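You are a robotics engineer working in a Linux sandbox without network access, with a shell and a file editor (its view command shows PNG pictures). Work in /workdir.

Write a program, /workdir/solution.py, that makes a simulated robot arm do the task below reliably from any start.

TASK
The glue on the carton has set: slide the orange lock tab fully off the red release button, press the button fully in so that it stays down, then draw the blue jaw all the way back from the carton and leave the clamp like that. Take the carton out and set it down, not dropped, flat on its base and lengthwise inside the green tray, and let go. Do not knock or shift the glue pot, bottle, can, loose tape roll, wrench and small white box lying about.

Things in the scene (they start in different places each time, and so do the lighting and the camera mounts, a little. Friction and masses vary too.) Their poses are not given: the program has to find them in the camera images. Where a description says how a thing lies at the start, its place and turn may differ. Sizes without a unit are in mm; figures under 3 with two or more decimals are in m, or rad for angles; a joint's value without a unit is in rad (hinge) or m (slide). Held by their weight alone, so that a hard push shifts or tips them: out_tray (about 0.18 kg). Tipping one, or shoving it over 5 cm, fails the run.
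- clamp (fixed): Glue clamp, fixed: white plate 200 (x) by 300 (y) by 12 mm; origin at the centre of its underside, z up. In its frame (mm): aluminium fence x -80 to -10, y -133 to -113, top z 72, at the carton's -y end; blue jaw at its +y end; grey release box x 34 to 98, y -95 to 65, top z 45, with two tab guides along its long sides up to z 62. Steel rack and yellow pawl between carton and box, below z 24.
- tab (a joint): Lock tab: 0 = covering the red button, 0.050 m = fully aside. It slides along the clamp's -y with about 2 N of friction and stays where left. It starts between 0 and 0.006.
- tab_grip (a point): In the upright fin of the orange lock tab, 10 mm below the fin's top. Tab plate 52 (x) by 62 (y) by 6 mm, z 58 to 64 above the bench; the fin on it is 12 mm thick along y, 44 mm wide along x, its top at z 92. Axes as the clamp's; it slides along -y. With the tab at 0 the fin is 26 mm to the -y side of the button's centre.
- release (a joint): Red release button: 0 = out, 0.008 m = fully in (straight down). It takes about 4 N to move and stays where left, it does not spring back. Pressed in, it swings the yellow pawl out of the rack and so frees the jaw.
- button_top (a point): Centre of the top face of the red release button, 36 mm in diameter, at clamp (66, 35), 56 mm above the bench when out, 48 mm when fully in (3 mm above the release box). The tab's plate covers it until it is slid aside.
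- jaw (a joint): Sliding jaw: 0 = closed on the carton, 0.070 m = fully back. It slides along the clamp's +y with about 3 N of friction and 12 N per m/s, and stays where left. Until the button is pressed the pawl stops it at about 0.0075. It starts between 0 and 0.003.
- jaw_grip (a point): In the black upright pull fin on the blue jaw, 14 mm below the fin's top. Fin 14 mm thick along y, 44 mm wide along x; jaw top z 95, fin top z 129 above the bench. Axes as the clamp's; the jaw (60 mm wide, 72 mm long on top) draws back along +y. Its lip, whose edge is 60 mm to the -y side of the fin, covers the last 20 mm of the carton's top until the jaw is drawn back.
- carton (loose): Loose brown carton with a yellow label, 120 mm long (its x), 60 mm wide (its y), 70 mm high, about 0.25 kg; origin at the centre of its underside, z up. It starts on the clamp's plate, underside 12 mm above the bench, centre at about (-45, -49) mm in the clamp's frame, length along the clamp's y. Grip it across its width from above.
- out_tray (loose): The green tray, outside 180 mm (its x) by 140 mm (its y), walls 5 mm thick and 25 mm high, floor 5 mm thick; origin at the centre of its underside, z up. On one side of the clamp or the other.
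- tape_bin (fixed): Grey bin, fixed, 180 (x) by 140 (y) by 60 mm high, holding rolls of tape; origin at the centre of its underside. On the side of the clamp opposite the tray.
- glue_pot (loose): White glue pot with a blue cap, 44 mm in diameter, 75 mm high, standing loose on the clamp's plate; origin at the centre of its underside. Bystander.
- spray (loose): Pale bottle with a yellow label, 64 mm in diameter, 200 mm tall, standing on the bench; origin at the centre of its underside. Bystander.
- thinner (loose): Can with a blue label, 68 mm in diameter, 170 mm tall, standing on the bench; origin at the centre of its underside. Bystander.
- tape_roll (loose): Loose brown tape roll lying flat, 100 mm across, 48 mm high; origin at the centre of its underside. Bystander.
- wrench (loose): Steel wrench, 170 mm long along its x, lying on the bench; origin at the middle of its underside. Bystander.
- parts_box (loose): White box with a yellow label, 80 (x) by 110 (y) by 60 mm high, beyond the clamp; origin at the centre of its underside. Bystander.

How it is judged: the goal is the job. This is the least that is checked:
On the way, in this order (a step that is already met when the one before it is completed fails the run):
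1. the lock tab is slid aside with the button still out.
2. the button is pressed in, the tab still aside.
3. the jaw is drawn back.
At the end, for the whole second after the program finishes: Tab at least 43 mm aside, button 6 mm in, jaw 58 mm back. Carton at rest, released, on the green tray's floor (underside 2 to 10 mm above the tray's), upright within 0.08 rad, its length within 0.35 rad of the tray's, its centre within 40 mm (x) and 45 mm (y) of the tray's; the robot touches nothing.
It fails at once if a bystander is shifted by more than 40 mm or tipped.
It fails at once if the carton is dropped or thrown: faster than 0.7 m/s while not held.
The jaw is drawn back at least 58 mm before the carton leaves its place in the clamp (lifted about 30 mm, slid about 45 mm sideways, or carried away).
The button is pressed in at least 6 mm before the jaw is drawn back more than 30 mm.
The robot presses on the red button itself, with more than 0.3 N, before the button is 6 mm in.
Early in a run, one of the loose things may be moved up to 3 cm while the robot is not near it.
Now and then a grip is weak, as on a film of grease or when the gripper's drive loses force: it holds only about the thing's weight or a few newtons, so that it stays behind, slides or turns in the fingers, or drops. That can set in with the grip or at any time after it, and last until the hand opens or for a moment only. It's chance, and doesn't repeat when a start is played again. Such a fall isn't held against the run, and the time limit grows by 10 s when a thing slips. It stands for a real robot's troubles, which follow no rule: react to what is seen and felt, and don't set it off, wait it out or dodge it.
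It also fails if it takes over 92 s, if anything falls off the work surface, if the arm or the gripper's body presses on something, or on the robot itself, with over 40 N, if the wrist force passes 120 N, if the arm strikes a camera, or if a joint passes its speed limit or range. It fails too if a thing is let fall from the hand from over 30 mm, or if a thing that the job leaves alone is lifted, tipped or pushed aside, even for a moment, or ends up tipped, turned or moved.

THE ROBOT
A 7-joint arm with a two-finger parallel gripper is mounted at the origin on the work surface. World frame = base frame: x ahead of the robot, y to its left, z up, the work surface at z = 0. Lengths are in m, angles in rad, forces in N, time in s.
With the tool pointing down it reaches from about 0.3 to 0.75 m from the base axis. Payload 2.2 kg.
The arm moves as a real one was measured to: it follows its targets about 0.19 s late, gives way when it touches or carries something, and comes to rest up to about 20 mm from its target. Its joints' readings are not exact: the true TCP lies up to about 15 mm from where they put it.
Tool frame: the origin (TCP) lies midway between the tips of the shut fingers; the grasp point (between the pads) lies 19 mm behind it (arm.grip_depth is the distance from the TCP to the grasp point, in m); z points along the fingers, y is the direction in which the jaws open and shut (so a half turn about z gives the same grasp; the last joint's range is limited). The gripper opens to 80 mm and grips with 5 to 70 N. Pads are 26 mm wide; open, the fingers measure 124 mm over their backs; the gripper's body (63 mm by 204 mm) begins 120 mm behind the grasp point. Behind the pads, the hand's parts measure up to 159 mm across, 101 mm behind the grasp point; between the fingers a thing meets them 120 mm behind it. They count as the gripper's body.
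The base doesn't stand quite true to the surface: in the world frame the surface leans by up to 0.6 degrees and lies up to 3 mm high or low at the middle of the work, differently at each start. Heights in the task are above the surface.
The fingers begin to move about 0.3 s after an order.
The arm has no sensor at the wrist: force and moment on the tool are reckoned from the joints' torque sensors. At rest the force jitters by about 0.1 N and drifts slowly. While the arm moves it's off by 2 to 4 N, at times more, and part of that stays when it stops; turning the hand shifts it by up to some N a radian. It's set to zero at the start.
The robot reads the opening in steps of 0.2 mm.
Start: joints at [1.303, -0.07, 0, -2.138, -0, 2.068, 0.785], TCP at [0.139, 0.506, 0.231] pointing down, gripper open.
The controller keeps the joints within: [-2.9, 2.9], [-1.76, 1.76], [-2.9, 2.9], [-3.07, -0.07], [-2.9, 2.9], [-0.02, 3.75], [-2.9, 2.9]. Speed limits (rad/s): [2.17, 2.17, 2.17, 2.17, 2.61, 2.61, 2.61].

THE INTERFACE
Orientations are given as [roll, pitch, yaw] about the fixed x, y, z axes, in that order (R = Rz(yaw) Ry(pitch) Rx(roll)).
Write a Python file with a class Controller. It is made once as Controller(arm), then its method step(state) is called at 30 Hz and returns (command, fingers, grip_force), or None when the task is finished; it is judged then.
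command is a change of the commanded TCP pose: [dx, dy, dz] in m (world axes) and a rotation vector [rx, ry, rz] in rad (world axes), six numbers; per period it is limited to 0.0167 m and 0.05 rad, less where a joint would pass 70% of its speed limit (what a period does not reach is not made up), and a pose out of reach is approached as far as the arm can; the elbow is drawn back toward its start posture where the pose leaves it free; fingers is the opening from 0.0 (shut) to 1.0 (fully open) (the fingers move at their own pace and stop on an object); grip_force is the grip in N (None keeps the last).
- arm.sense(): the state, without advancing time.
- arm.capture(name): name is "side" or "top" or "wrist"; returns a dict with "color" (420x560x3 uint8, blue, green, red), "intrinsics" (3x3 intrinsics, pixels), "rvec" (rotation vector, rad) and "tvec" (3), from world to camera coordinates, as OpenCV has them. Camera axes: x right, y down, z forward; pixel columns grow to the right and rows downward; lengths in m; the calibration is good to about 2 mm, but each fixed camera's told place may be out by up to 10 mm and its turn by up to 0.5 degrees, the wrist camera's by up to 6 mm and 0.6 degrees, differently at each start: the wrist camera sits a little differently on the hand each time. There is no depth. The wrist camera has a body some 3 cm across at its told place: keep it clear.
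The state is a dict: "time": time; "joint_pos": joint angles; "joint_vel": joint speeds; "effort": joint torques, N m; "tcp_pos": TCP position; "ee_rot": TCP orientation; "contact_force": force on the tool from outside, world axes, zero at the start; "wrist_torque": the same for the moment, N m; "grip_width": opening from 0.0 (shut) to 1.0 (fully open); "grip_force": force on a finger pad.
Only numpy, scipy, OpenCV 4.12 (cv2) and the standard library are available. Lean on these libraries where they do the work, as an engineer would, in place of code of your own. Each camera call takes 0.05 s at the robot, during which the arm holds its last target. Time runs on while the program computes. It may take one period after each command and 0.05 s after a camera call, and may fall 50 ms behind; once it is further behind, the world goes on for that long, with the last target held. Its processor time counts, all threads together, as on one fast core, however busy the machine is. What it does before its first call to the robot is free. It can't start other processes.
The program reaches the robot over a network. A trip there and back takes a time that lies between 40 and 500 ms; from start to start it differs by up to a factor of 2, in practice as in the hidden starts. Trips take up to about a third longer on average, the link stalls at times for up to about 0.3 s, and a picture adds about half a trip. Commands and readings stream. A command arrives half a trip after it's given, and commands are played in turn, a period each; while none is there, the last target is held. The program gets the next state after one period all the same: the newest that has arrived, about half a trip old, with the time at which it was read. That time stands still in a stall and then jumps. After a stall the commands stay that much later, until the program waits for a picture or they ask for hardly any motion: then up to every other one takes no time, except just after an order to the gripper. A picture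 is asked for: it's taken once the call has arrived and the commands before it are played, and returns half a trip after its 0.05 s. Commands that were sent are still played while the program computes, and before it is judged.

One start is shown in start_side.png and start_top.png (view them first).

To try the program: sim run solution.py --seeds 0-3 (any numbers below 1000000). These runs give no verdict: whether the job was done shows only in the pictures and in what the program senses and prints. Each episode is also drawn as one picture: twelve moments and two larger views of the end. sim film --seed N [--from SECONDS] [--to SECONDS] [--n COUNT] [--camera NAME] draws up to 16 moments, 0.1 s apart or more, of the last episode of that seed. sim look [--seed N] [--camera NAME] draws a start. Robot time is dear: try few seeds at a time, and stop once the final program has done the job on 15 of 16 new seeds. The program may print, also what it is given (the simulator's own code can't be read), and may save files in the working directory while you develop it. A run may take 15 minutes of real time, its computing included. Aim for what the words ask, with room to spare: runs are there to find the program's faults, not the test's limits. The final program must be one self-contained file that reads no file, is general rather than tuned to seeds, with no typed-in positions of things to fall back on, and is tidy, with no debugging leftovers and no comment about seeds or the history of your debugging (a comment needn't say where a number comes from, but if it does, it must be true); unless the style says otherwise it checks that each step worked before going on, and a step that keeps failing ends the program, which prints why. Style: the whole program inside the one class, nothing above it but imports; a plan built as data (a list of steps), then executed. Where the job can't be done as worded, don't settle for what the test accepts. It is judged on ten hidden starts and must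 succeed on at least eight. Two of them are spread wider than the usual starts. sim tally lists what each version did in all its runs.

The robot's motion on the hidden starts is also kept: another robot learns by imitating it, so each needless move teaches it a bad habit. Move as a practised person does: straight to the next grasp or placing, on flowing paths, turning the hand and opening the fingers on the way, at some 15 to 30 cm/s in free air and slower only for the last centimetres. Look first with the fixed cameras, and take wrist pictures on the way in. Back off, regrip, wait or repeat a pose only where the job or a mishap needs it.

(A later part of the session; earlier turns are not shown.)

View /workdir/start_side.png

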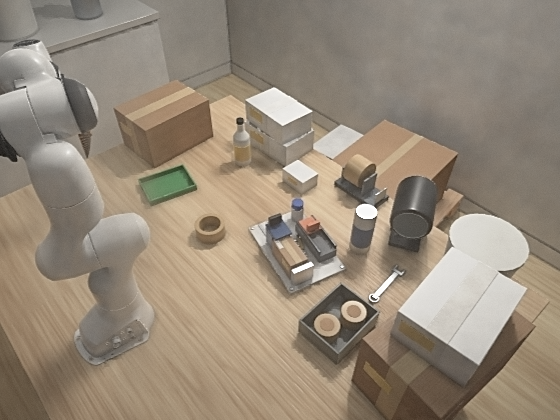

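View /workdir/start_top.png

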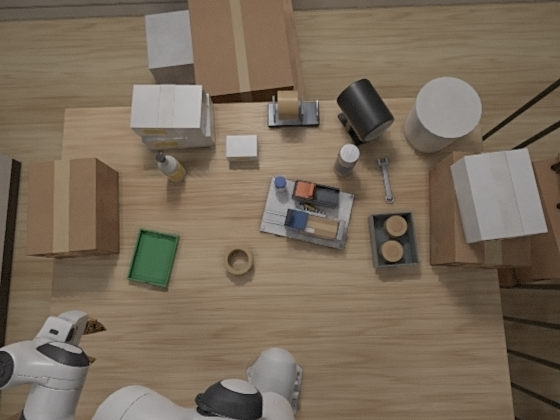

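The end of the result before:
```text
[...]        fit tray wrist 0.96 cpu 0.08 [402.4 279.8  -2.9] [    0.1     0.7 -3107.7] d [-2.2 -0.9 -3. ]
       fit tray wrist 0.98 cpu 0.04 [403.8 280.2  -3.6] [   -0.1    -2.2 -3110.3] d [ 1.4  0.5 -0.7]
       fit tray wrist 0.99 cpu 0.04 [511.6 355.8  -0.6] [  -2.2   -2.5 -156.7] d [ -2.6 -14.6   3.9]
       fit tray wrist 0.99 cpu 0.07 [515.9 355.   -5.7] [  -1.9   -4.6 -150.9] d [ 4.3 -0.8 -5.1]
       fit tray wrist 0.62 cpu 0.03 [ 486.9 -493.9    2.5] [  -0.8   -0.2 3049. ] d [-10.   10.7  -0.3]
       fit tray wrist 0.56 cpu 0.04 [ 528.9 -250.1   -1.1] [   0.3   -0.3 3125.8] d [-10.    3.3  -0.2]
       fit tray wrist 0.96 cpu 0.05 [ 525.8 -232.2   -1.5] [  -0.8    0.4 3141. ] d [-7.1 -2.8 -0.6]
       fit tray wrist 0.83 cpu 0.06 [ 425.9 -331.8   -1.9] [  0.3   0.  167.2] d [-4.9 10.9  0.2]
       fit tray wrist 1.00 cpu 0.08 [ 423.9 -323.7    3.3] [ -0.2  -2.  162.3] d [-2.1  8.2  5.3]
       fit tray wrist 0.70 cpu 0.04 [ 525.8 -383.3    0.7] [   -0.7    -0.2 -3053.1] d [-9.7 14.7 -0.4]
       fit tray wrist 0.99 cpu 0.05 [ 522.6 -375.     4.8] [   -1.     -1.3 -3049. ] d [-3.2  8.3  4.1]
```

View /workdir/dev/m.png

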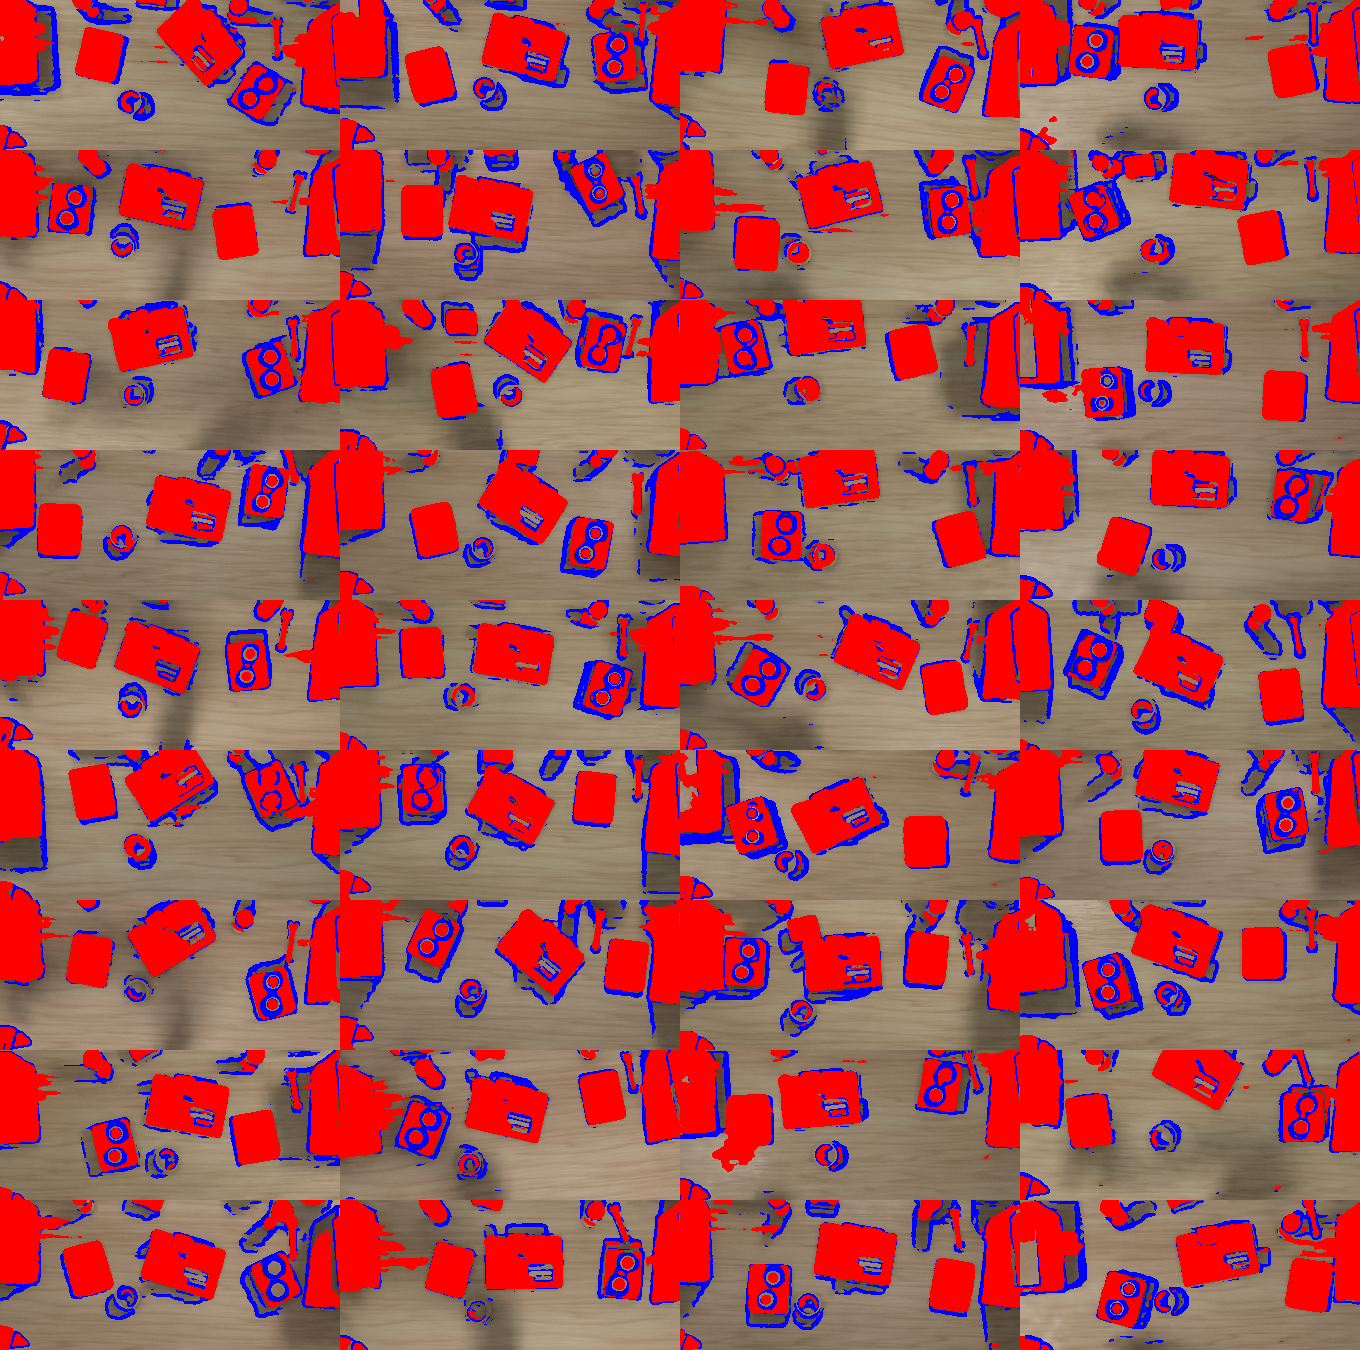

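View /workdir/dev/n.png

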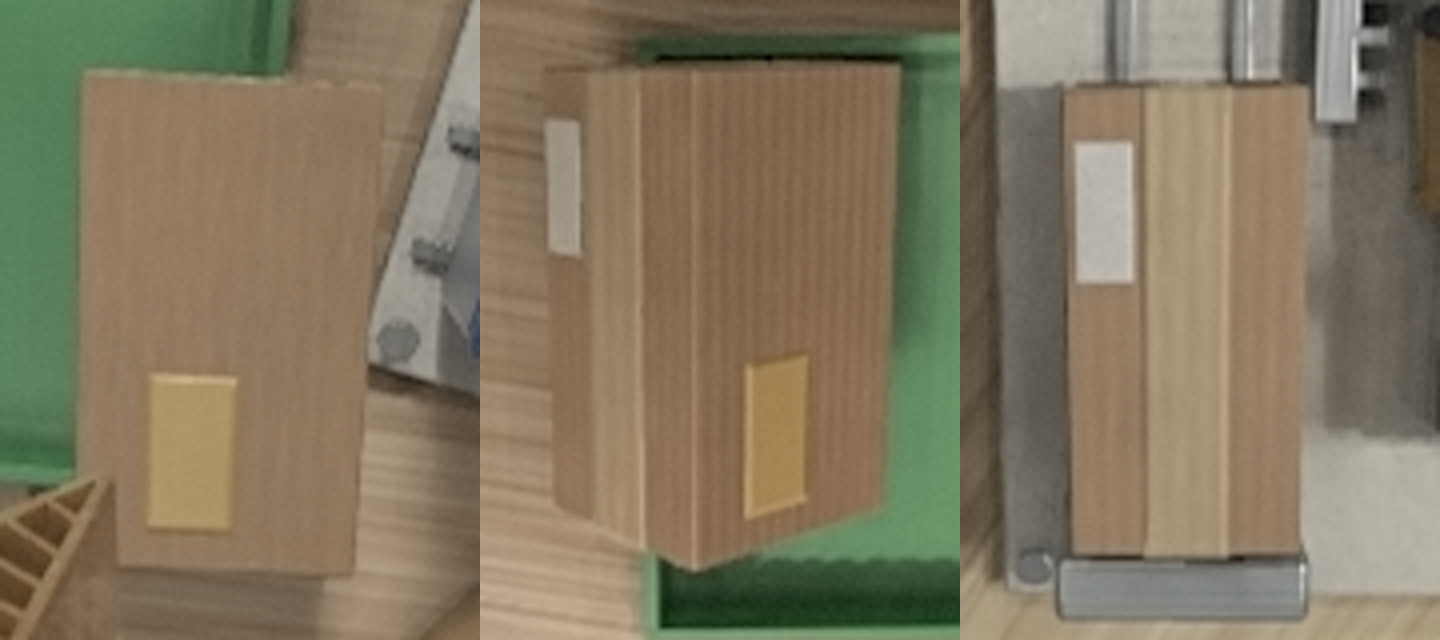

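```bash
cd /workdir; cat > dev/o.py <<'E'
import pickle,glob,cv2,numpy as np,sys
np.set_printoptions(precision=1,suppress=True,linewidth=200)
ims=[]
for f in sorted(glob.glob(sys.argv[1])):
    d=pickle.load(open(f,'rb')); P=d['pics']; k=[i for i,p in enumerate(P) if p['cur'][:5]=='carry']
    if not k or P[-1]['cur'][:3]!='set': continue
    i=k[0]; im=P[i]['color'].copy()
    for j,n,px in d['fits']:
        if j==i:
            for q in px.round().astype(int): cv2.circle(im,tuple(q),1,dict(carton=(255,0,255),tray=(0,0,255))[n],-1)
    ims.append(im); fin=P[-1]['pose']
    print(f[-14:],fin['tray'][:2,3]*1000,'top-final',(P[i]['pose']['tray']-fin['tray'])[:3,3]*1000,'carry-final',(P[i+1]['pose']['tray']-fin['tray'])[:3,3]*1000,'carton in tray',(np.linalg.inv(fin['tray'])@fin['carton'])[:3,3]*1000)
while len(ims)%3: ims.append(ims[0]*0)
cv2.imwrite('dev/m.png',np.vstack([np.hstack(ims[i:i+3]) for i in range(0,len(ims),3)]))
E
python3 dev/o.py 'data/run_21[45]*'
```

View /workdir/dev/m.png

```text
1400_17930.pkl [ 395.8 -405.8] top-final [ 0.5  6.7 -7.7] carry-final [ 2.8 -0.1 -2.5] carton in tray [ 3.4 -1.5 10.4]
1402_17931.pkl [ 387.6 -439.2] top-final [ 2.4 24.6 -3.8] carry-final [ 4.2 -0.9 -3.3] carton in tray [ 2.9 -1.6  8.1]
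1404_17933.pkl [ 556.1 -355.2] top-final [ 2.1 -0.7  2.1] carry-final [ 2.1 -0.7  2.1] carton in tray [ 0.2 -0.3 17.4]
1451_19336.pkl [ 382.9 -309.2] top-final [ 5.   0.6 -0.8] carry-final [  3.1 -12.3  -1.9] carton in tray [ 0.2 12.7  6.8]
1453_19404.pkl [403.8 280.2] top-final [ 6.8 -5.5  3.8] carry-final [-1.4 -0.5  0.7] carton in tray [-4.5  2.7 14.8]
1465_19425.pkl [515.9 355. ] top-final [ 4.3 -8.7  1.2] carry-final [-4.3  0.8  5.1] carton in tray [-5.  -0.3 14.4]
1512_21288.pkl [ 525.8 -232.2] top-final [7.1 2.8 0.6] carry-final [7.1 2.8 0.6] carton in tray [-9.3 -1.6 17.8]
1514_21521.pkl [ 423.9 -323.7] top-final [ 7.   4.9 -5.4] carry-final [ 2.1 -8.2 -5.3] carton in tray [ 2.  -9.5  6.5]
1517_21793.pkl [ 522.6 -375. ] top-final [ 6.9  1.  -3.7] carry-final [ 3.2 -8.3 -4.1] carton in tray [-1.1  9.1  6.8]
```

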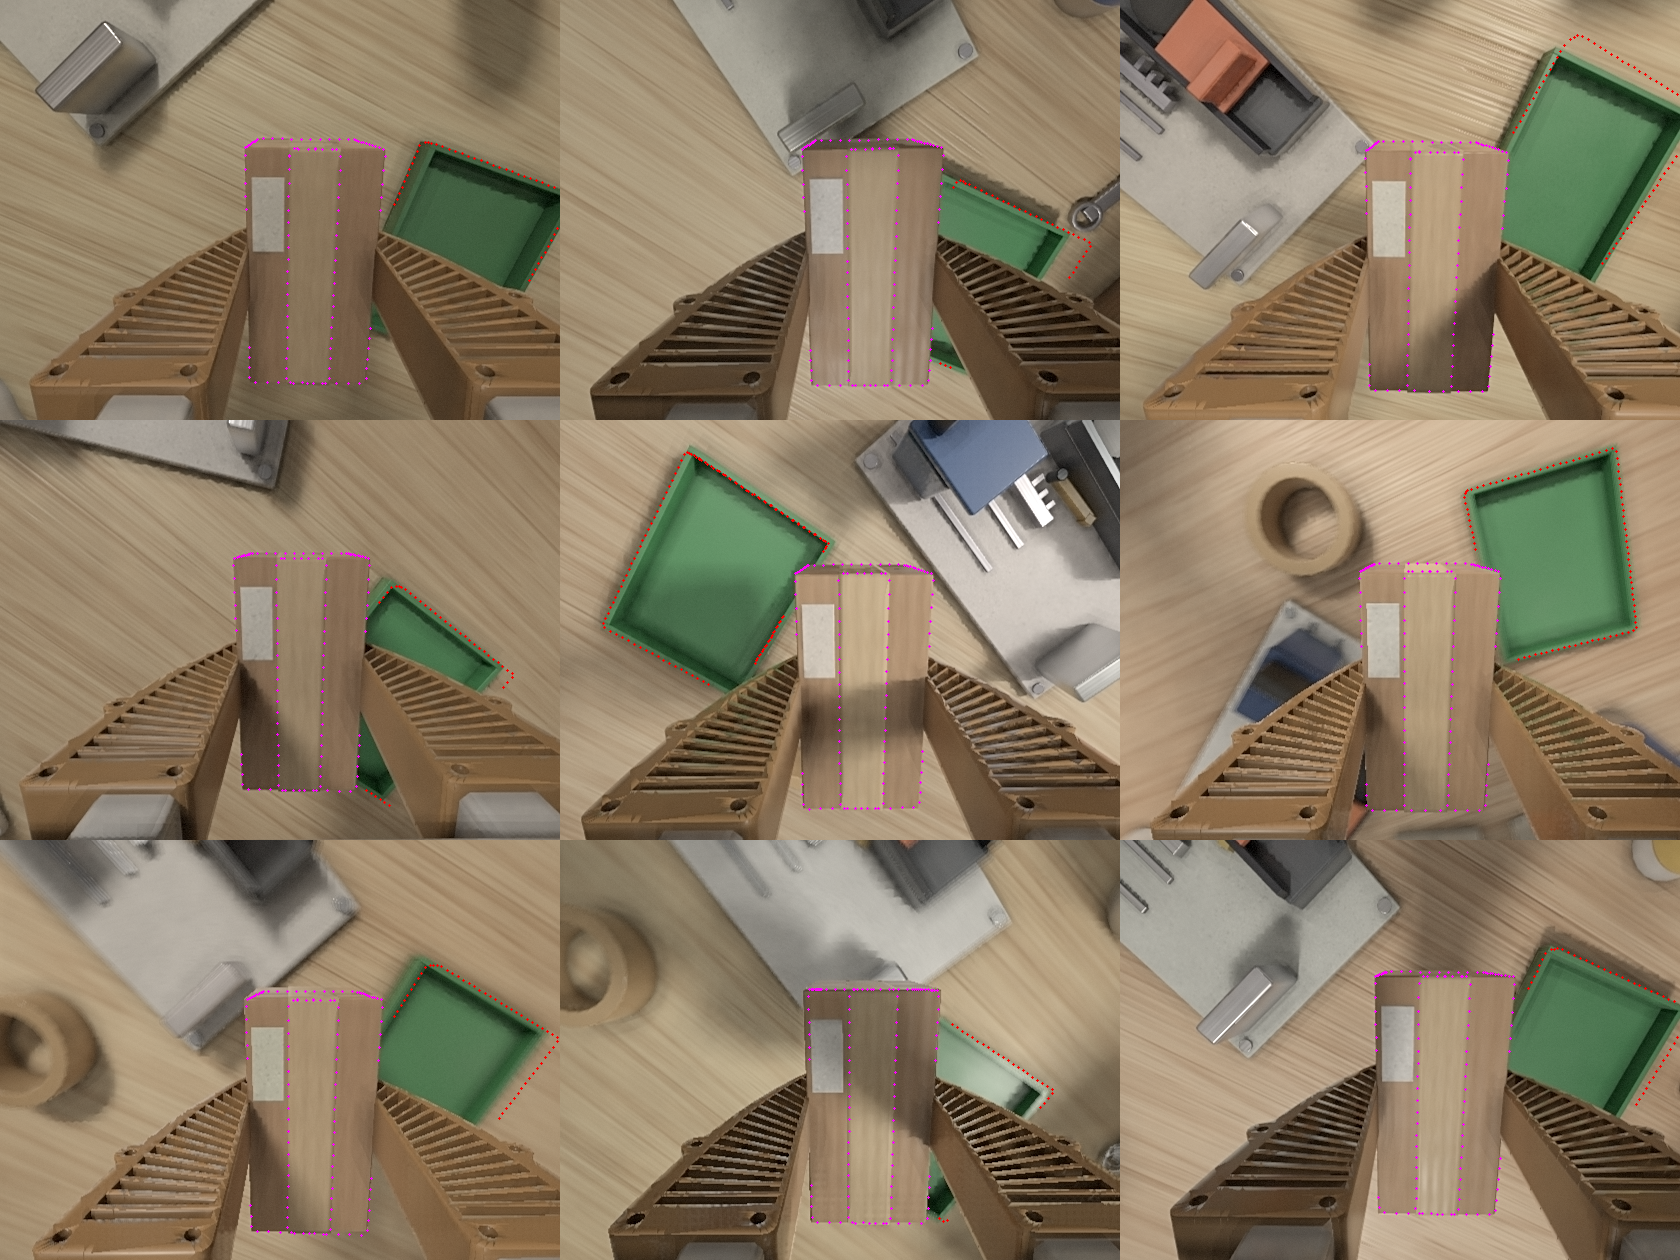

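```bash
cd /workdir/dev; python3 - <<'E'
from ed import Ed
e=Ed()
e.rep('from scipy.ndimage import map_coordinates, maximum_filter','from scipy.ndimage import distance_transform_edt, maximum_filter')
e.rep('FAST, MEDIUM, SLOW = 0.28, 0.16, 0.06   # m/s','FAST, MEDIUM, SLOW = 0.28, 0.17, 0.1    # m/s')
e.rep('TURN_RATE = 1.2 ','TURN_RATE = 1.1 ')
e.between('    GRIP_FORCE =',"    # The arm's links",'''    GRIP_FORCE, FIRMEST_GRIP = 40.0, 70.0   # N
    HAND_REACH = 0.114  # m: half the hand's width, with a margin
    TRIES = 5

''')
e.rep('''red=(50, 50, 165), blue=(115, 82, 62), brown=(90, 115, 148),
                   tape=(105, 138, 158), green=(65, 110, 55))''','''blue=(115, 82, 62), brown=(90, 115, 148), tape=(105, 138, 158),
                   yellow=(80, 145, 175), green=(65, 110, 55))''')
e.rep('''(-60, 60, -11, 11, 69, 70.2, "tape", None)],''','''(-60, 60, -10.5, 10.5, 70, 70.2, "tape", None),
                (11, 46.5, 13, 27.3, 70, 70.2, "white", None),
                (-51, -15, -30.2, 30.2, 31.5, 52.5, "yellow", None)],''')
e.between('        self.plan = [','        self.pose = {}','''        # A step is skipped unless "when" holds; a "detour" is run only when another step leads to it.
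        # A step that fails leads to "redo_from", or to itself; one that works to "then", or to the next.
        find = "find the carton again"
        self.plan = [
            dict(name="find the clamp and the tray", do=self.survey),
            dict(name="reach over the clamp", do=self.reach_clamp),
            dict(name="slide the tab aside", do=self.slide_tab),
            dict(name="press the button", do=self.press_button),
            dict(name="draw the jaw back", do=self.draw_jaw, redo_from="press the button"),
            dict(name=find, do=self.find_carton, detour=True),
            dict(name="grip the carton", do=self.grip_carton, redo_from=find,
                 when=lambda: not self.in_tray() and not self.can_be_tipped()),
            dict(name="lift the carton", do=self.lift_carton, redo_from="grip the carton",
                 when=lambda: self.holding),
            dict(name="lay the toppled carton on free bench", do=self.lay_aside, redo_from=find,
                 when=lambda: self.holding and not self.upright()),
            dict(name="tip the carton onto its base", do=self.tip_carton, redo_from=find, then=find,
                 when=lambda: not self.upright()),
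            dict(name="carry the carton to the tray", do=self.carry_carton, redo_from=find,
                 when=lambda: self.holding),
            dict(name="set the carton down", do=self.set_down, redo_from=find,
                 when=lambda: self.holding),
        ]
''')
e.rep('''        self.fingers = 1.0
        self.twist''','''        self.fingers, self.grip_force = 1.0, self.GRIP_FORCE
        self.holding = False
        self.tray_shift = None
        self.twist''')
e.rep('(command, self.fingers, self.GRIP_FORCE)','(command, self.fingers, self.grip_force)')
e.between('        failures = dict','    # ---------------------------------------------------------------------- steps','''        tries = dict.fromkeys(names, 0)
        index, led_to = 0, None
        while index < len(self.plan):
            step = self.plan[index]
            name = step["name"]
            index += 1
            if (step.get("detour") and led_to != name) or not step.get("when", lambda: True)():
                continue
            tries[name] += 1
            if tries[name] > self.TRIES:
                print(f"Giving up: {self.TRIES} tries to {name} have not got the job done.")
                return
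            fault = yield from step["do"]()
            if fault:
                print(f"{self.state['time']:.1f} s: could not {name}: {fault}.")
            led_to = step.get("redo_from", name) if fault else step.get("then")
            if led_to:
                index = names.index(led_to)
        print(f"{self.state['time']:.1f} s: the clamp is open and the carton stands in the tray.")

''')
e.rep('''does not show the {name}"
''','''does not show the {name}"
        self.first_top = top
''')
e.rep('''        self.pose["tray"][:3, 3] += self.top_offset
''','''        self.pose["tray"][:3, 3] += self.top_offset
        self.first_top.extrinsics = self.first_top.extrinsics @ self.moved_by(*-self.top_offset)
''')
e.rep('self.matrix(Rotation.identity(), -self.top_offset)','self.moved_by(*-self.top_offset)')
e.between('    def slide_tab','    # --------------------------------------------------------------------- places','''    def slide_tab(self):
        self.fingers = 0.0
        yield from self.travel([self.raised_to(0.115), self.at_clamp(66, 48, 115, lean=1)], self.MEDIUM)
        yield from self.travel([self.at_clamp(66, 46, 79, lean=1)], self.SLOW)
        yield from self.hold(1.0, until=lambda: self.state["grip_width"] < 0.7)
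        stopped = yield from self.push(self.at_clamp(66, -22, 79, lean=1), self.SLOW, force=6)
        self.slide["tab"] = np.clip(0.028 - self.tips_on_clamp()[1], 0, 0.05) if stopped else 0.003
        self.refit_clamp(self.look("wrist"))
        if self.slide["tab"] < 0.046:
            return f"it is only {self.slide['tab'] * 1000:.0f} mm aside"

    def press_button(self):
        if self.tips_on_clamp()[0] < 0.03:
            back_from_jaw = [self.at_clamp(-45, 14, 115), self.at_clamp(50, 30, 115, lean=1)]
            yield from self.travel(back_from_jaw, self.MEDIUM)
        yield from self.travel([self.at_clamp(66, 37, 79, lean=1)], self.MEDIUM)
        if not (yield from self.push(self.at_clamp(66, 37, 48, lean=1), 0.06, force=9)):
            return "the fingertips met no end stop"
        if self.tips_on_clamp()[2] > 0.052 and self.button_shows(self.look("wrist")):
            return "it still stands out"

    def draw_jaw(self):
        yield from self.travel([self.at_clamp(64, 33, 85, lean=1), self.at_clamp(15, 16, 118, lean=0.5),
                                self.at_clamp(-45, 14, 112)], self.MEDIUM)
        stopped = yield from self.push(self.at_clamp(-45, 101, 110), self.SLOW, force=8)
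        drawn = self.tips_on_clamp()[1] - 0.032
        if not stopped or drawn > 0.085:
            yield from self.travel([self.raised_to(0.15), self.at_clamp(-45, 14, 150)], self.MEDIUM)
            return "the fingertips missed its fin"
        self.slide["jaw"] = np.clip(drawn, 0, 0.07)
        if drawn < 0.065:
            return f"it stopped {drawn * 1000:.0f} mm back"

    def find_carton(self):
        self.open_hand()
        spot = self.pose["carton"][:2, 3].copy()
        yaw = self.goal[5]
        for behind, height in ((0.06, 0.23), (0.15, 0.29), (-0.05, 0.29)):
            place = spot - behind * np.array([np.cos(yaw), np.sin(yaw)])
            place *= np.clip(np.linalg.norm(place), 0.33, 0.7) / np.linalg.norm(place)
            yield from self.travel([self.raised_to(0.15), np.r_[place, height, np.pi, 0, yaw]], self.MEDIUM)
            yield from self.hold(0.5)
            view = self.look("wrist")
            if self.best_fit(view, self.fallen_poses(view, spot), height=0.015, tilt=0.2) > 0.6:
                self.refit_tray(view)
                return None
        self.pose["carton"] = self.moved_by(*spot, 0)
        return "the wrist camera does not show it lying on a long face"

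    def grip_carton(self):
        if not (yield from self.inspect_carton()):
            return "it is not where it was"
        frame, _, height = self.lying()
        baseline = self.state["contact_force"][2]

        def bumped():
            return self.state["contact_force"][2] - baseline > 6

        way_down = [self.over(frame, height + 0.02), self.over(frame, 0.5 * height)]
        yield from self.travel(way_down, self.SLOW, until=bumped)
        yield from self.hold(0.1, until=bumped)
        if bumped():
            self.ease_off()
            return "a fingertip came down on something"
        self.fingers = 0.0
        yield from self.hold(0.4)
        if self.tray_shift is None:
            self.choose_place(self.look("top"))
        yield from self.hold(1.0, until=lambda: not self.weak() or self.lost())
        if self.lost():
            return "the fingers closed on nothing"
        self.note_grip(np.linalg.inv(self.hand()) @ self.pose["carton"], pitch=0)
        self.underside = np.linalg.inv(self.pose["carton"]) @ self.lying()[0]
        self.holding = True

    def lift_carton(self):
        start = self.goal
        lifted = self.way_to(self.destination())[0]
        yield from self.travel([lifted], self.MEDIUM, until=lambda: self.weak() or self.lost())
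        if self.weak() or self.lost():
            self.ease_off()
            yield from self.travel([start], self.SLOW, until=self.lost)
            yield from self.hold(0.3, until=self.lost)
            yield from self.let_go()
            return "the grip gave way"

    def lay_aside(self):
        target = self.destination()
        if not (yield from self.bring(target)) or not (yield from self.lower_onto(target)):
            return "it slipped out of the fingers"

    def tip_carton(self):
        """Presses on the upper face near the base and rolls the carton over the edge below."""
        if not (yield from self.inspect_carton()):
            return "it is not where it was"
        if self.upright():
            return None
        frame, width, height = self.lying()
        side = self.tipping_side()
        edge = frame @ self.moved_by(0, side * width / 2, 0)

        def on_arc(angle, radius):
            y, z = -0.008 * np.cos(angle) + radius * np.sin(angle), 0.008 * np.sin(angle) + radius * np.cos(angle)
            return self.over(edge @ self.moved_by(0, side * y, 0), z)

        self.fingers = 0.0
        yield from self.travel([on_arc(0, height + 0.02)], self.SLOW)
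        yield from self.hold(1.5, until=lambda: self.state["grip_width"] < 0.3)
        if not (yield from self.push(on_arc(0, height), 0.04, force=3)):
            return "the fingertips missed it"
        radius = self.apply(np.linalg.inv(edge), self.goal[:3])[2] - 0.007
        self.trimming = False
        yield from self.travel([on_arc(angle, radius) for angle in np.linspace(0, 1.2, 9)], 0.05)
        yield from self.travel([on_arc(1.2, radius + 0.035)], 0.05)
        self.trimming = True
        self.pose["carton"][:3, 3] = edge[:3, 3]

    def carry_carton(self):
        if not (yield from self.bring(self.destination())):
            return "it slipped out of the fingers"

    def set_down(self):
        if not (yield from self.lower_onto(self.destination())):
            return "it slipped out of the fingers"
        yield from self.travel([self.goal + (0, 0, 0.1, 0, 0, 0)], self.MEDIUM)
        yield from self.hold(0.4)
        view = self.look("wrist")
        seen = self.fit("carton", view, height=0.005, tilt=0.03) > 0.55
        self.refit_tray(view)
        if not seen or not self.in_tray():
            return "it does not stand in the tray"

    # ------------------------------------------------------------------- handling

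    def inspect_carton(self):
        """Brings the open hand over the carton and fits it anew; returns whether it is there."""
        self.open_hand()
        frame, _, height = self.lying()
        way = [self.over(frame, height + 0.04)]
        if self.goal[2] < frame[2, 3] + height:
            way.insert(0, self.raised_to(frame[2, 3] + height + 0.02))
        yield from self.travel(way, self.MEDIUM)
        yield from self.hold(1.0, until=lambda: self.state["grip_width"] > 0.7)
        view = self.look("wrist")
        before = self.pose["carton"]
        if self.tray_shift is None:
            self.refit_clamp(view)
        if self.fit("carton", view, height=0.004, tilt=0.03) > 0.55:
            return True
        self.pose["carton"] = before
        return False

    def bring(self, target):
        """Carries the carton to above the target and looks how it sits; returns whether it is still held."""
        way = self.way_to(target)
        yield from self.travel(way[1:-3], self.FAST, until=self.dropped)
        yield from self.travel(way[-3:], self.MEDIUM, until=self.dropped)
        if self.dropped():
            return False
        view = self.look("wrist")
        self.pose["carton"] = view.hand @ self.in_hand
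        if self.fit("carton", view, height=0.005, tilt=0.03) < 0.6:
            slips = [view.hand @ self.matrix(Rotation.from_euler("y", pitch), (0, 0, sink)) @ self.in_hand
                     for pitch in np.arange(-0.6, 0.7, 0.2) for sink in (0, 0.013, 0.026)]
            if self.best_fit(view, slips, height=0.01, tilt=0.1) < 0.55:
                self.pose["carton"] = view.hand @ self.in_hand
        held = np.linalg.inv(view.hand) @ self.pose["carton"]
        pitch = Rotation.from_matrix(held[:3, :3] @ self.in_hand[:3, :3].T).as_rotvec()[1]
        self.note_grip(held, pitch if abs(pitch) > 0.06 else 0)
        self.mask(view, self.apply(self.pose["carton"], self.corners("carton") * 1.05))
        self.refit_tray(view)
        return True

    def lower_onto(self, target):
        """Sets the carton down and lets go; returns whether it was held until then."""
        yield from self.travel([self.placing(target, 0.05), self.placing(target, 0.025)], self.SLOW,
                               until=self.dropped)
        yield from self.push(self.placing(target, 0), 0.05, force=4, until=self.dropped)
        if self.dropped():
            return False
        self.pose["carton"] = self.hand() @ self.in_hand
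        yield from self.let_go()
        return True

    def open_hand(self):
        self.fingers, self.grip_force, self.holding = 1.0, self.GRIP_FORCE, False

    def let_go(self):
        self.open_hand()
        yield from self.hold(1.5, until=lambda: self.state["grip_force"] < 1)

    def note_grip(self, held, pitch):
        """The pads square the carton up between them: it can only slide and pitch there."""
        pitched = Rotation.from_euler("y", pitch)
        square = Rotation.from_matrix(pitched.inv().as_matrix() @ held[:3, :3])
        options = Rotation.create_group("O")
        rotation = pitched * options[np.argmin((options * square.inv()).magnitude())]
        middle = self.apply(held, self.CARTON_MIDDLE) * (1, 0, 1)
        self.in_hand = self.matrix(rotation, middle - rotation.apply(self.CARTON_MIDDLE))

    def lost(self):
        return self.state["grip_width"] < 0.6

    def weak(self):
        return self.state["grip_force"] < 0.5 * self.GRIP_FORCE

    def dropped(self):
        """Squeezes harder if the grip is felt to weaken, and stops the hand if the carton has gone."""
        if self.holding and self.weak():
            self.grip_force = self.FIRMEST_GRIP
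        if self.holding and self.lost():
            self.pose["carton"] = self.hand() @ self.in_hand
            self.open_hand()
            self.ease_off()
        return not self.holding

    # ------------------------------------------------------------ how the carton lies

    def upright(self):
        return self.pose["carton"][2, 2] > np.sqrt(0.5)

    def lying(self):
        """The carton as it lies: a frame in its lowest long face, z up, and its width and height."""
        rotation = self.pose["carton"][:3, :3]
        axis = 1 + np.argmax(np.abs(rotation[2, 1:]))
        width, height = (0.06, 0.07) if axis == 2 else (0.07, 0.06)
        along, up = rotation[:, 0], rotation[:, axis] * np.sign(rotation[2, axis])
        turn = Rotation.from_matrix(np.c_[along, np.cross(up, along), up])
        if up[2] > np.cos(0.12):
            turn = Rotation.from_euler("z", self.heading(rotation))
        middle = self.apply(self.pose["carton"], self.CARTON_MIDDLE)
        return self.matrix(turn, middle - turn.apply((0, 0, height / 2))), width, height

    def in_tray(self):
        pose = np.linalg.inv(self.pose["tray"]) @ self.pose["carton"]
        return (np.all(np.abs(pose[:3, 3] - (0, 0, 0.005)) < (0.032, 0.04, 0.013))
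                and pose[2, 2] > np.cos(0.12) and abs(pose[0, 0]) > np.cos(0.25))

    def tipping_side(self):
        """Along the lying frame's y, the side that the carton's base faces."""
        return -np.copysign(1, self.lying()[0][:3, 1] @ self.pose["carton"][:3, 2])

    def can_be_tipped(self):
        frame, width, _ = self.lying()
        if self.upright() or frame[2, 2] < 0.999 or frame[2, 3] > self.pose["clamp"][2, 3] + 0.012:
            return False
        spots, room = self.free_bench()
        edge = self.apply(frame, np.array([0, self.tipping_side() * width / 2, 0]))
        return room[np.argmin(np.linalg.norm(spots - edge, axis=1))] > 0.09

''')
e.rep('''    SLIDE_AXES =''','''    CARTON_MIDDLE = np.array([0, 0, 0.035])
    SLIDE_AXES =''')
e.rep('''    def seat_carton''','''    def moved_by(self, x, y, z):
        return self.planar(x, y, 0, z)

    def seat_carton''')
e.between('    def where','    def hand_yaw','''    def tips_on_clamp(self):
        return self.apply(np.linalg.inv(self.pose["clamp"]), self.state["tcp_pos"])

    def raised_to(self, z):
        return np.r_[self.goal[:2], max(z, self.goal[2]), self.goal[3:]]

''')
e.between('    def over(self','    # --------------------------------------------------------------------- motion','''    def hand_pose(self, frame, hand_in_frame):
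        """A hand pose given in a frame, or in that frame turned half round if the arm likes that better."""
        pose = frame @ hand_in_frame
        yaw = self.hand_yaw(pose[:2, 3], self.heading(pose))
        if np.cos(yaw - self.heading(pose)) < 0:
            pose = frame @ self.planar(0, 0, np.pi) @ hand_in_frame
        roll, pitch, turn = Rotation.from_matrix(pose[:3, :3]).as_euler("xyz")
        return np.r_[pose[:3, 3], roll % (2 * np.pi), pitch, np.unwrap([yaw, turn])[1]]

    def over(self, frame, z):
        return self.hand_pose(frame, self.matrix(Rotation.from_euler("x", np.pi), (0, 0, z)))

    def placing(self, target, z):
        """Hand pose that has the held carton level, with its underside z above the target."""
        return self.hand_pose(target, self.moved_by(0, 0, z) @ np.linalg.inv(self.in_hand @ self.underside))

    def destination(self):
        """Where the held carton goes: into the tray or, if it is toppled, onto free bench nearby."""
        if self.upright():
            tray = self.pose["tray"]
            level = self.planar(*tray[:2, 3], self.heading(tray), tray[2, 3])
            return level @ self.moved_by(0, self.tray_shift, 0.005)
        spots, room = self.free_bench()
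        reach = np.linalg.norm(spots[:, :2], axis=1)
        distance = np.linalg.norm(spots[:, :2] - self.pose["carton"][:2, 3], axis=1)
        x, y, z = spots[np.argmax(np.minimum(room, 0.14) - 0.05 * distance - (np.abs(reach - 0.47) > 0.13))]
        return self.planar(x, y, np.arctan2(y, x), z)

    def way_to(self, target):
        """Hand poses from above the carton, over whatever of the clamp is in the way, to above the target."""
        start, end = self.goal, self.placing(target, 0.07)
        shares = np.linspace(0, 1, 21)[:, None]
        way = start + shares * (end - start)
        # The way bows a little towards the robot, as tall things stand at the back of the bench.
        bow = 0.1 * np.linalg.norm((end - start)[:2]) * np.sin(np.pi * shares)
        way[:, :2] -= bow * way[:, :2] / np.linalg.norm(way[:, :2], axis=1, keepdims=True)
        low, high, _ = self.boxes("clamp")
        spots = self.apply(np.linalg.inv(self.pose["clamp"]), way[:, :3])[:, None, :2]
        near = np.linalg.norm(spots - np.clip(spots, low[:, :2], high[:, :2]), axis=2) < 0.085
        glue_pot, white_box = 0.087, 0.06
        tallest = max(glue_pot, (near * high[:, 2]).max()) if near.any() else white_box
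        past = max(10, np.flatnonzero(near.any(1)).max(initial=0))
        way[:, 2] = end[2] + np.interp(range(21), (past, 20.1), (tallest + 0.025 - 0.07, 0))
        return way

''')
e.rep('def push(self, stop, speed, force):','def push(self, stop, speed, force, until=lambda: False):')
e.rep('''on until it resists, then eases off where the hand has come to."""''','''on until it resists, then eases off; returns whether it resisted."""''')
e.between('        for depth, pace in','    def ease_off','''        def done():
            return until() or resisted()

        for depth, pace in ((0.015, speed), (0.04, 0.04)):
            yield from self.travel([stop + np.r_[depth * direction, 0, 0, 0]], pace, until=done)
        yield from self.hold(0.5, until=done)
        stopped = resisted()
        self.ease_off()
        return stopped

''')
e.rep('''        for time in np.linspace(0, times[-1], max(1, round(times[-1] / self.DT)) + 1)[1:]:''','''        for time in np.linspace(0, times[-1], max(1, round(times[-1] / self.DT)) + 1)[1:]:''')
# vision
e.rep('''        keep = visible & (size > 0.02) & (self.sample(view.clear, pixels[None])[0] > 0)
        return points[keep], np.array(owners)[keep], normals[keep], contrast[keep] / size[keep, None]
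''','''        # The carton is much the colour of the bench: on its own edges any contrast counts.
        any_contrast = (owners == 0) & (name == "carton")
        contrast = contrast / np.maximum(size, 1e-6)[:, None] * ~any_contrast[:, None]
        keep = visible & (any_contrast | (size > 0.02)) & (self.sample(view.clear, pixels[None])[0] > 0)
        return points[keep], owners[keep], normals[keep], contrast[keep]
''')
e.rep('''        points = np.vstack(points)
        world''','''        points, owners = np.vstack(points), np.array(owners)
        world''')
e.rep('def align(self, view, place,','def align(self, name, view, place,')
e.rep('self.align(view, place, normals, contrast, np.repeat','self.align("fingers", view, place, normals, contrast, np.repeat')
e.rep('self.align(view, place, normals, contrast, sigma','self.align(name, view, place, normals, contrast, sigma')
e.between('            profile = np.einsum','            best = np.argmax','''            profile, clear = self.cue(name, self.sample(view.image, lines)), self.sample(view.clear, lines)
            steps = profile[:, 4:] - profile[:, :-4]
            rise = np.where(contrast.any(1, keepdims=True), np.einsum("nkc,nc->nk", steps, contrast),
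                            np.linalg.norm(steps, axis=2)) * clear[:, 4:] * clear[:, :-4]
''')
e.rep('''        view.image = np.clip(view.image[..., 1] - view.image[..., 2], 0.3, 0.6)[..., None].repeat(3, -1)
''','')
e.between('        """What sets a thing apart','    @staticmethod\n    def project','''        """What sets a thing apart. For the tray any greenness counts in full, as glare pales it."""
        if name == "tray":
            return np.clip(features[..., 1:2], -0.06, 0.1) * np.float32([0, 1, 0])
        if name == "fingers":
            return np.clip(features[..., 1:2] - features[..., 2:], 0.3, 0.6) * np.float32([1, 0, 0])
        return features

''')
e.between('    def refit_tray',None,'''    def refit_tray(self, view, reach=0.0):
        before = self.pose["tray"]
        if reach:
            self.search("tray", view, self.nearby(before, reach, 0.006))
        if self.fit("tray", view, height=0.002, tilt=0.004) < 0.75:
            self.pose["tray"] = before

    def best_fit(self, view, starts, height, tilt):
        """Fits the carton from each start, keeps the best and returns its share of agreeing edges."""
        fits = []
        for start in starts:
            self.pose["carton"] = start
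            share = self.fit("carton", view, height, tilt, passes=((10, 5),))
            fits.append((share, self.pose["carton"]))
        finals = []
        for _, self.pose["carton"] in sorted(fits, key=lambda fit: -fit[0])[:6]:
            share = self.fit("carton", view, height, tilt, passes=((5, 3), (3, 3)))
            finals.append((share, self.pose["carton"]))
        share, self.pose["carton"] = max(finals, key=lambda fit: fit[0])
        return share

    def fallen_poses(self, view, spot):
        """Ways in which the carton could lie in the brown rectangles of about its size near the spot."""
        cell = 0.0025
        steps = np.arange(-0.24, 0.24, cell)
        plane = np.stack(np.meshgrid(steps, steps, 0), -1)[:, :, 0]
        view_clear = cv2.erode(view.clear, np.ones((5, 5), np.uint8), borderValue=0)
        brown = self.features(self.COLOURS["brown"])
        found = []
        for yaw in np.arange(0, np.pi, 0.07):
            frame = self.planar(*spot, yaw, self.pose["clamp"][2, 3] + 0.07)
            pixels = self.project(view, self.apply(frame, plane))
            seen, clear = self.sample(view.image, pixels), self.sample(view_clear, pixels)
            score = 0
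            for axis, length, apart in ((0, 40, 13), (1, 20, 24)):
                slope = cv2.blur(np.gradient(seen, axis=axis) * clear[..., None], np.roll((length, 1), axis))
                line = maximum_filter(np.tanh(np.linalg.norm(slope, axis=2) / 0.02), np.roll((5, 1), axis))
                score = score + np.roll(line, apart, axis) + np.roll(line, -apart, axis)
            brownness = np.exp(-np.sum((seen - brown)[..., 1:] ** 2, axis=2) / 0.15 ** 2) * clear
            score = score * cv2.blur(brownness.astype(np.float32), (40, 20))
            for peak in np.argsort(-(score * (score == maximum_filter(score, 15))).ravel())[:3]:
                found.append((score.flat[peak], frame @ self.moved_by(*plane.reshape(-1, 3)[peak])))
        faces = []
        for _, face in sorted(found, key=lambda entry: -entry[0]):
            if len(faces) < 3 and all(np.linalg.norm(face[:2, 3] - other[:2, 3]) > 0.02 for other in faces):
                faces.append(face)
        middle = self.moved_by(*-self.CARTON_MIDDLE)
        return [face @ self.matrix(Rotation.from_euler("xz", (roll, end)), (0, 0, -0.032)) @ middle
                for face in faces for end in (0, np.pi) for roll in (0, 0.5, -0.5, 1.05, -1.05, 1.57, -1.57, np.pi)]

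    def button_shows(self, view):
        """Fully in, the red button is sunk in its dark collar."""
        disc = np.array(list(product(np.arange(0.052, 0.081, 0.002), np.arange(0.021, 0.05, 0.002), [0.052])))
        pixels = self.project(view, self.apply(self.pose["clamp"], disc))[None]
        _, redness, blueness = self.sample(view.image, pixels)[0].T
        return np.sum((redness > 0.35) & (blueness > -0.15) & (self.sample(view.clear, pixels)[0] > 0)) > 5

    def off_colour(self, view, points):
        """How far the picture's tint at points on the bench is from that of bare bench."""
        bare = np.median(self.sample(view.image, self.project(view, self.bench_grid())), axis=(0, 1))
        return np.linalg.norm((self.sample(view.image, self.project(view, points)) - bare) * (0, 1, 0.5), axis=-1)

    def bench_grid(self):
        steps = np.arange(0.15, 0.75, 0.004), np.arange(-0.55, 0.55, 0.004), self.pose["clamp"][2, 3]
        return np.stack(np.meshgrid(*steps), -1)[:, :, 0]

    def free_bench(self):
        """Spots on the bench and how far each was, at the start, from anything standing there."""
        grid, view = self.bench_grid(), self.first_top
        brightness = cv2.GaussianBlur(self.sample(view.image, self.project(view, grid))[..., 0], (0, 0), 1)
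        bare = (self.off_colour(view, grid) < 0.06) & (np.hypot(*np.gradient(brightness)) < 0.016)
        room = distance_transform_edt(np.pad(bare, 1), 0.004)[1:-1, 1:-1]
        return grid.reshape(-1, 3), room.ravel()

    def choose_place(self, top):
        """Finds the tray again. The hand is wider than it, so the place shifts away from what stands outside it."""
        self.refit_tray(top, reach=0.042)
        tray = self.pose["tray"]
        outward = np.sign(tray[:3, 1] @ (tray[:3, 3] - self.pose["clamp"][:3, 3]))
        distances = np.arange(0.086, self.HAND_REACH + 0.002, 0.002)
        strip = np.stack(np.meshgrid(np.linspace(-0.04, 0.04, 9), outward * distances, 0), -1)[:, :, 0]
        taken = np.mean(self.off_colour(top, self.apply(tray, strip)) > 0.055, axis=1) > 0.3
        self.tray_shift = -outward * min(0.026, 0.002 * np.sum(taken))
''')
e.rep('''        self.pose[name] = poses[np.argmax(scores)]
        return scores.max()
''','''        self.pose[name] = poses[np.argmax(scores)]
''')
e.save()
E
cat > p.py <<'E'
from off import *
out=[]
for f in sorted(glob.glob('../data/run_2128*'))+['../data/run_21416_17932.pkl']+sorted(glob.glob('../data/run_208[45][25]*'))+sorted(glob.glob('../data/run_2145*'))[:2]+sys.argv[1:]:
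    d=pickle.load(open(f,'rb')); P=d['pics']; p=([p for p in P if p['cur'][:4]=='find' and p['name']=='wrist' and p['i']>5] or [P[-1]])[0]
    a=Arm(); a.pic=dict(wrist=p); a.st=p['st']; c=Controller(a); c.state=a.st; c.twist=d['twist']; c.mount=d['mount']; c.told_mount=d['told']; c.pose=dict(p['pose']); c.slide=p['slide']
    v=c.look('wrist'); t=time.time(); S=c.fallen_poses(v,a.st['tcp_pos'][:2]); t1=time.time(); q=c.best_fit(v,S,.015,.2)
    print(f[-14:],'%.2f  %.1fs %.1fs'%(q,t1-t,time.time()-t1),show(c.pose['carton']),c.upright(),show(c.lying()[0]))
    im=draw(c,v,p['color'],['carton'],1)
    for s in S[::16]: cv2.circle(im,tuple(c.project(v,c.apply(s,np.array([0,0,.07]))).astype(int)),4,(255,0,0),-1)
    out.append(im)
while len(out)%3: out.append(out[0]*0)
cv2.imwrite('m.png',np.vstack([np.hstack(out[i:i+3]) for i in range(0,len(out),3)]))
E
OMP_NUM_THREADS=1 python3 p.py
```

View /workdir/dev/m.png

```text
1282_13830.pkl 0.83  0.7s 1.7s [  436.3  -136.2    67.7  3043.4   -97.5 -2283.2] False [  426.7  -136.8    -1.7   -98.2   -97.5 -2283.2]
1283_13829.pkl 0.87  0.6s 1.4s [  462.9   -87.8    37.  -1593.9     5.9  2066.6] False [ 432.1 -104.5    6.2    0.     0.  2066.6]
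1285_13834.pkl 0.79  1.0s 1.4s [  457.1   271.6    64.7 -1524.3    11.3    81.1] False [454.3 306.5  36.3   0.    0.   81.1]
1286_13832.pkl 0.94  0.7s 2.0s [ 473.4 -225.5   97.3 3133.6    1.3  193.4] False [ 473.4 -225.8   27.3    0.     0.   193.4]
1416_17932.pkl 0.94  1.0s 2.1s [ 613.   -46.    18.8   66.8   27.  2140.4] True [ 614.4  -43.9   18.7    0.     0.  2140.4]
20845_8801.pkl 0.92  1.0s 2.0s [ 570.1  -89.2   67.  1686.2   47.7 1835.2] False [ 600.7  -82.6   33.2  115.4   47.7 1835.2]
20852_8804.pkl 0.91  0.9s 1.4s [ 521.4   -4.    56.4 1503.9  -65.  1320.3] False [ 555.2  -12.8   28.7    0.     0.  1320.3]
20852_8806.pkl 0.85  0.6s 1.3s [ 525.7   85.5   61.4 1561.6   20.6 1453.4] False [ 560.5   81.4   31.8    0.     0.  1453.4]
1451_19336.pkl 0.99  1.0s 2.1s [ 383.3 -325.3    9.6  -54.3   18.3   52.1] True [ 383.8 -323.3    9.5    0.     0.    52.1]
1453_19404.pkl 1.00  0.9s 2.0s [  409.5   278.2    81.1 -3135.9    12.4    31.7] False [409.1 278.4  11.1   0.    0.   31.7]
```

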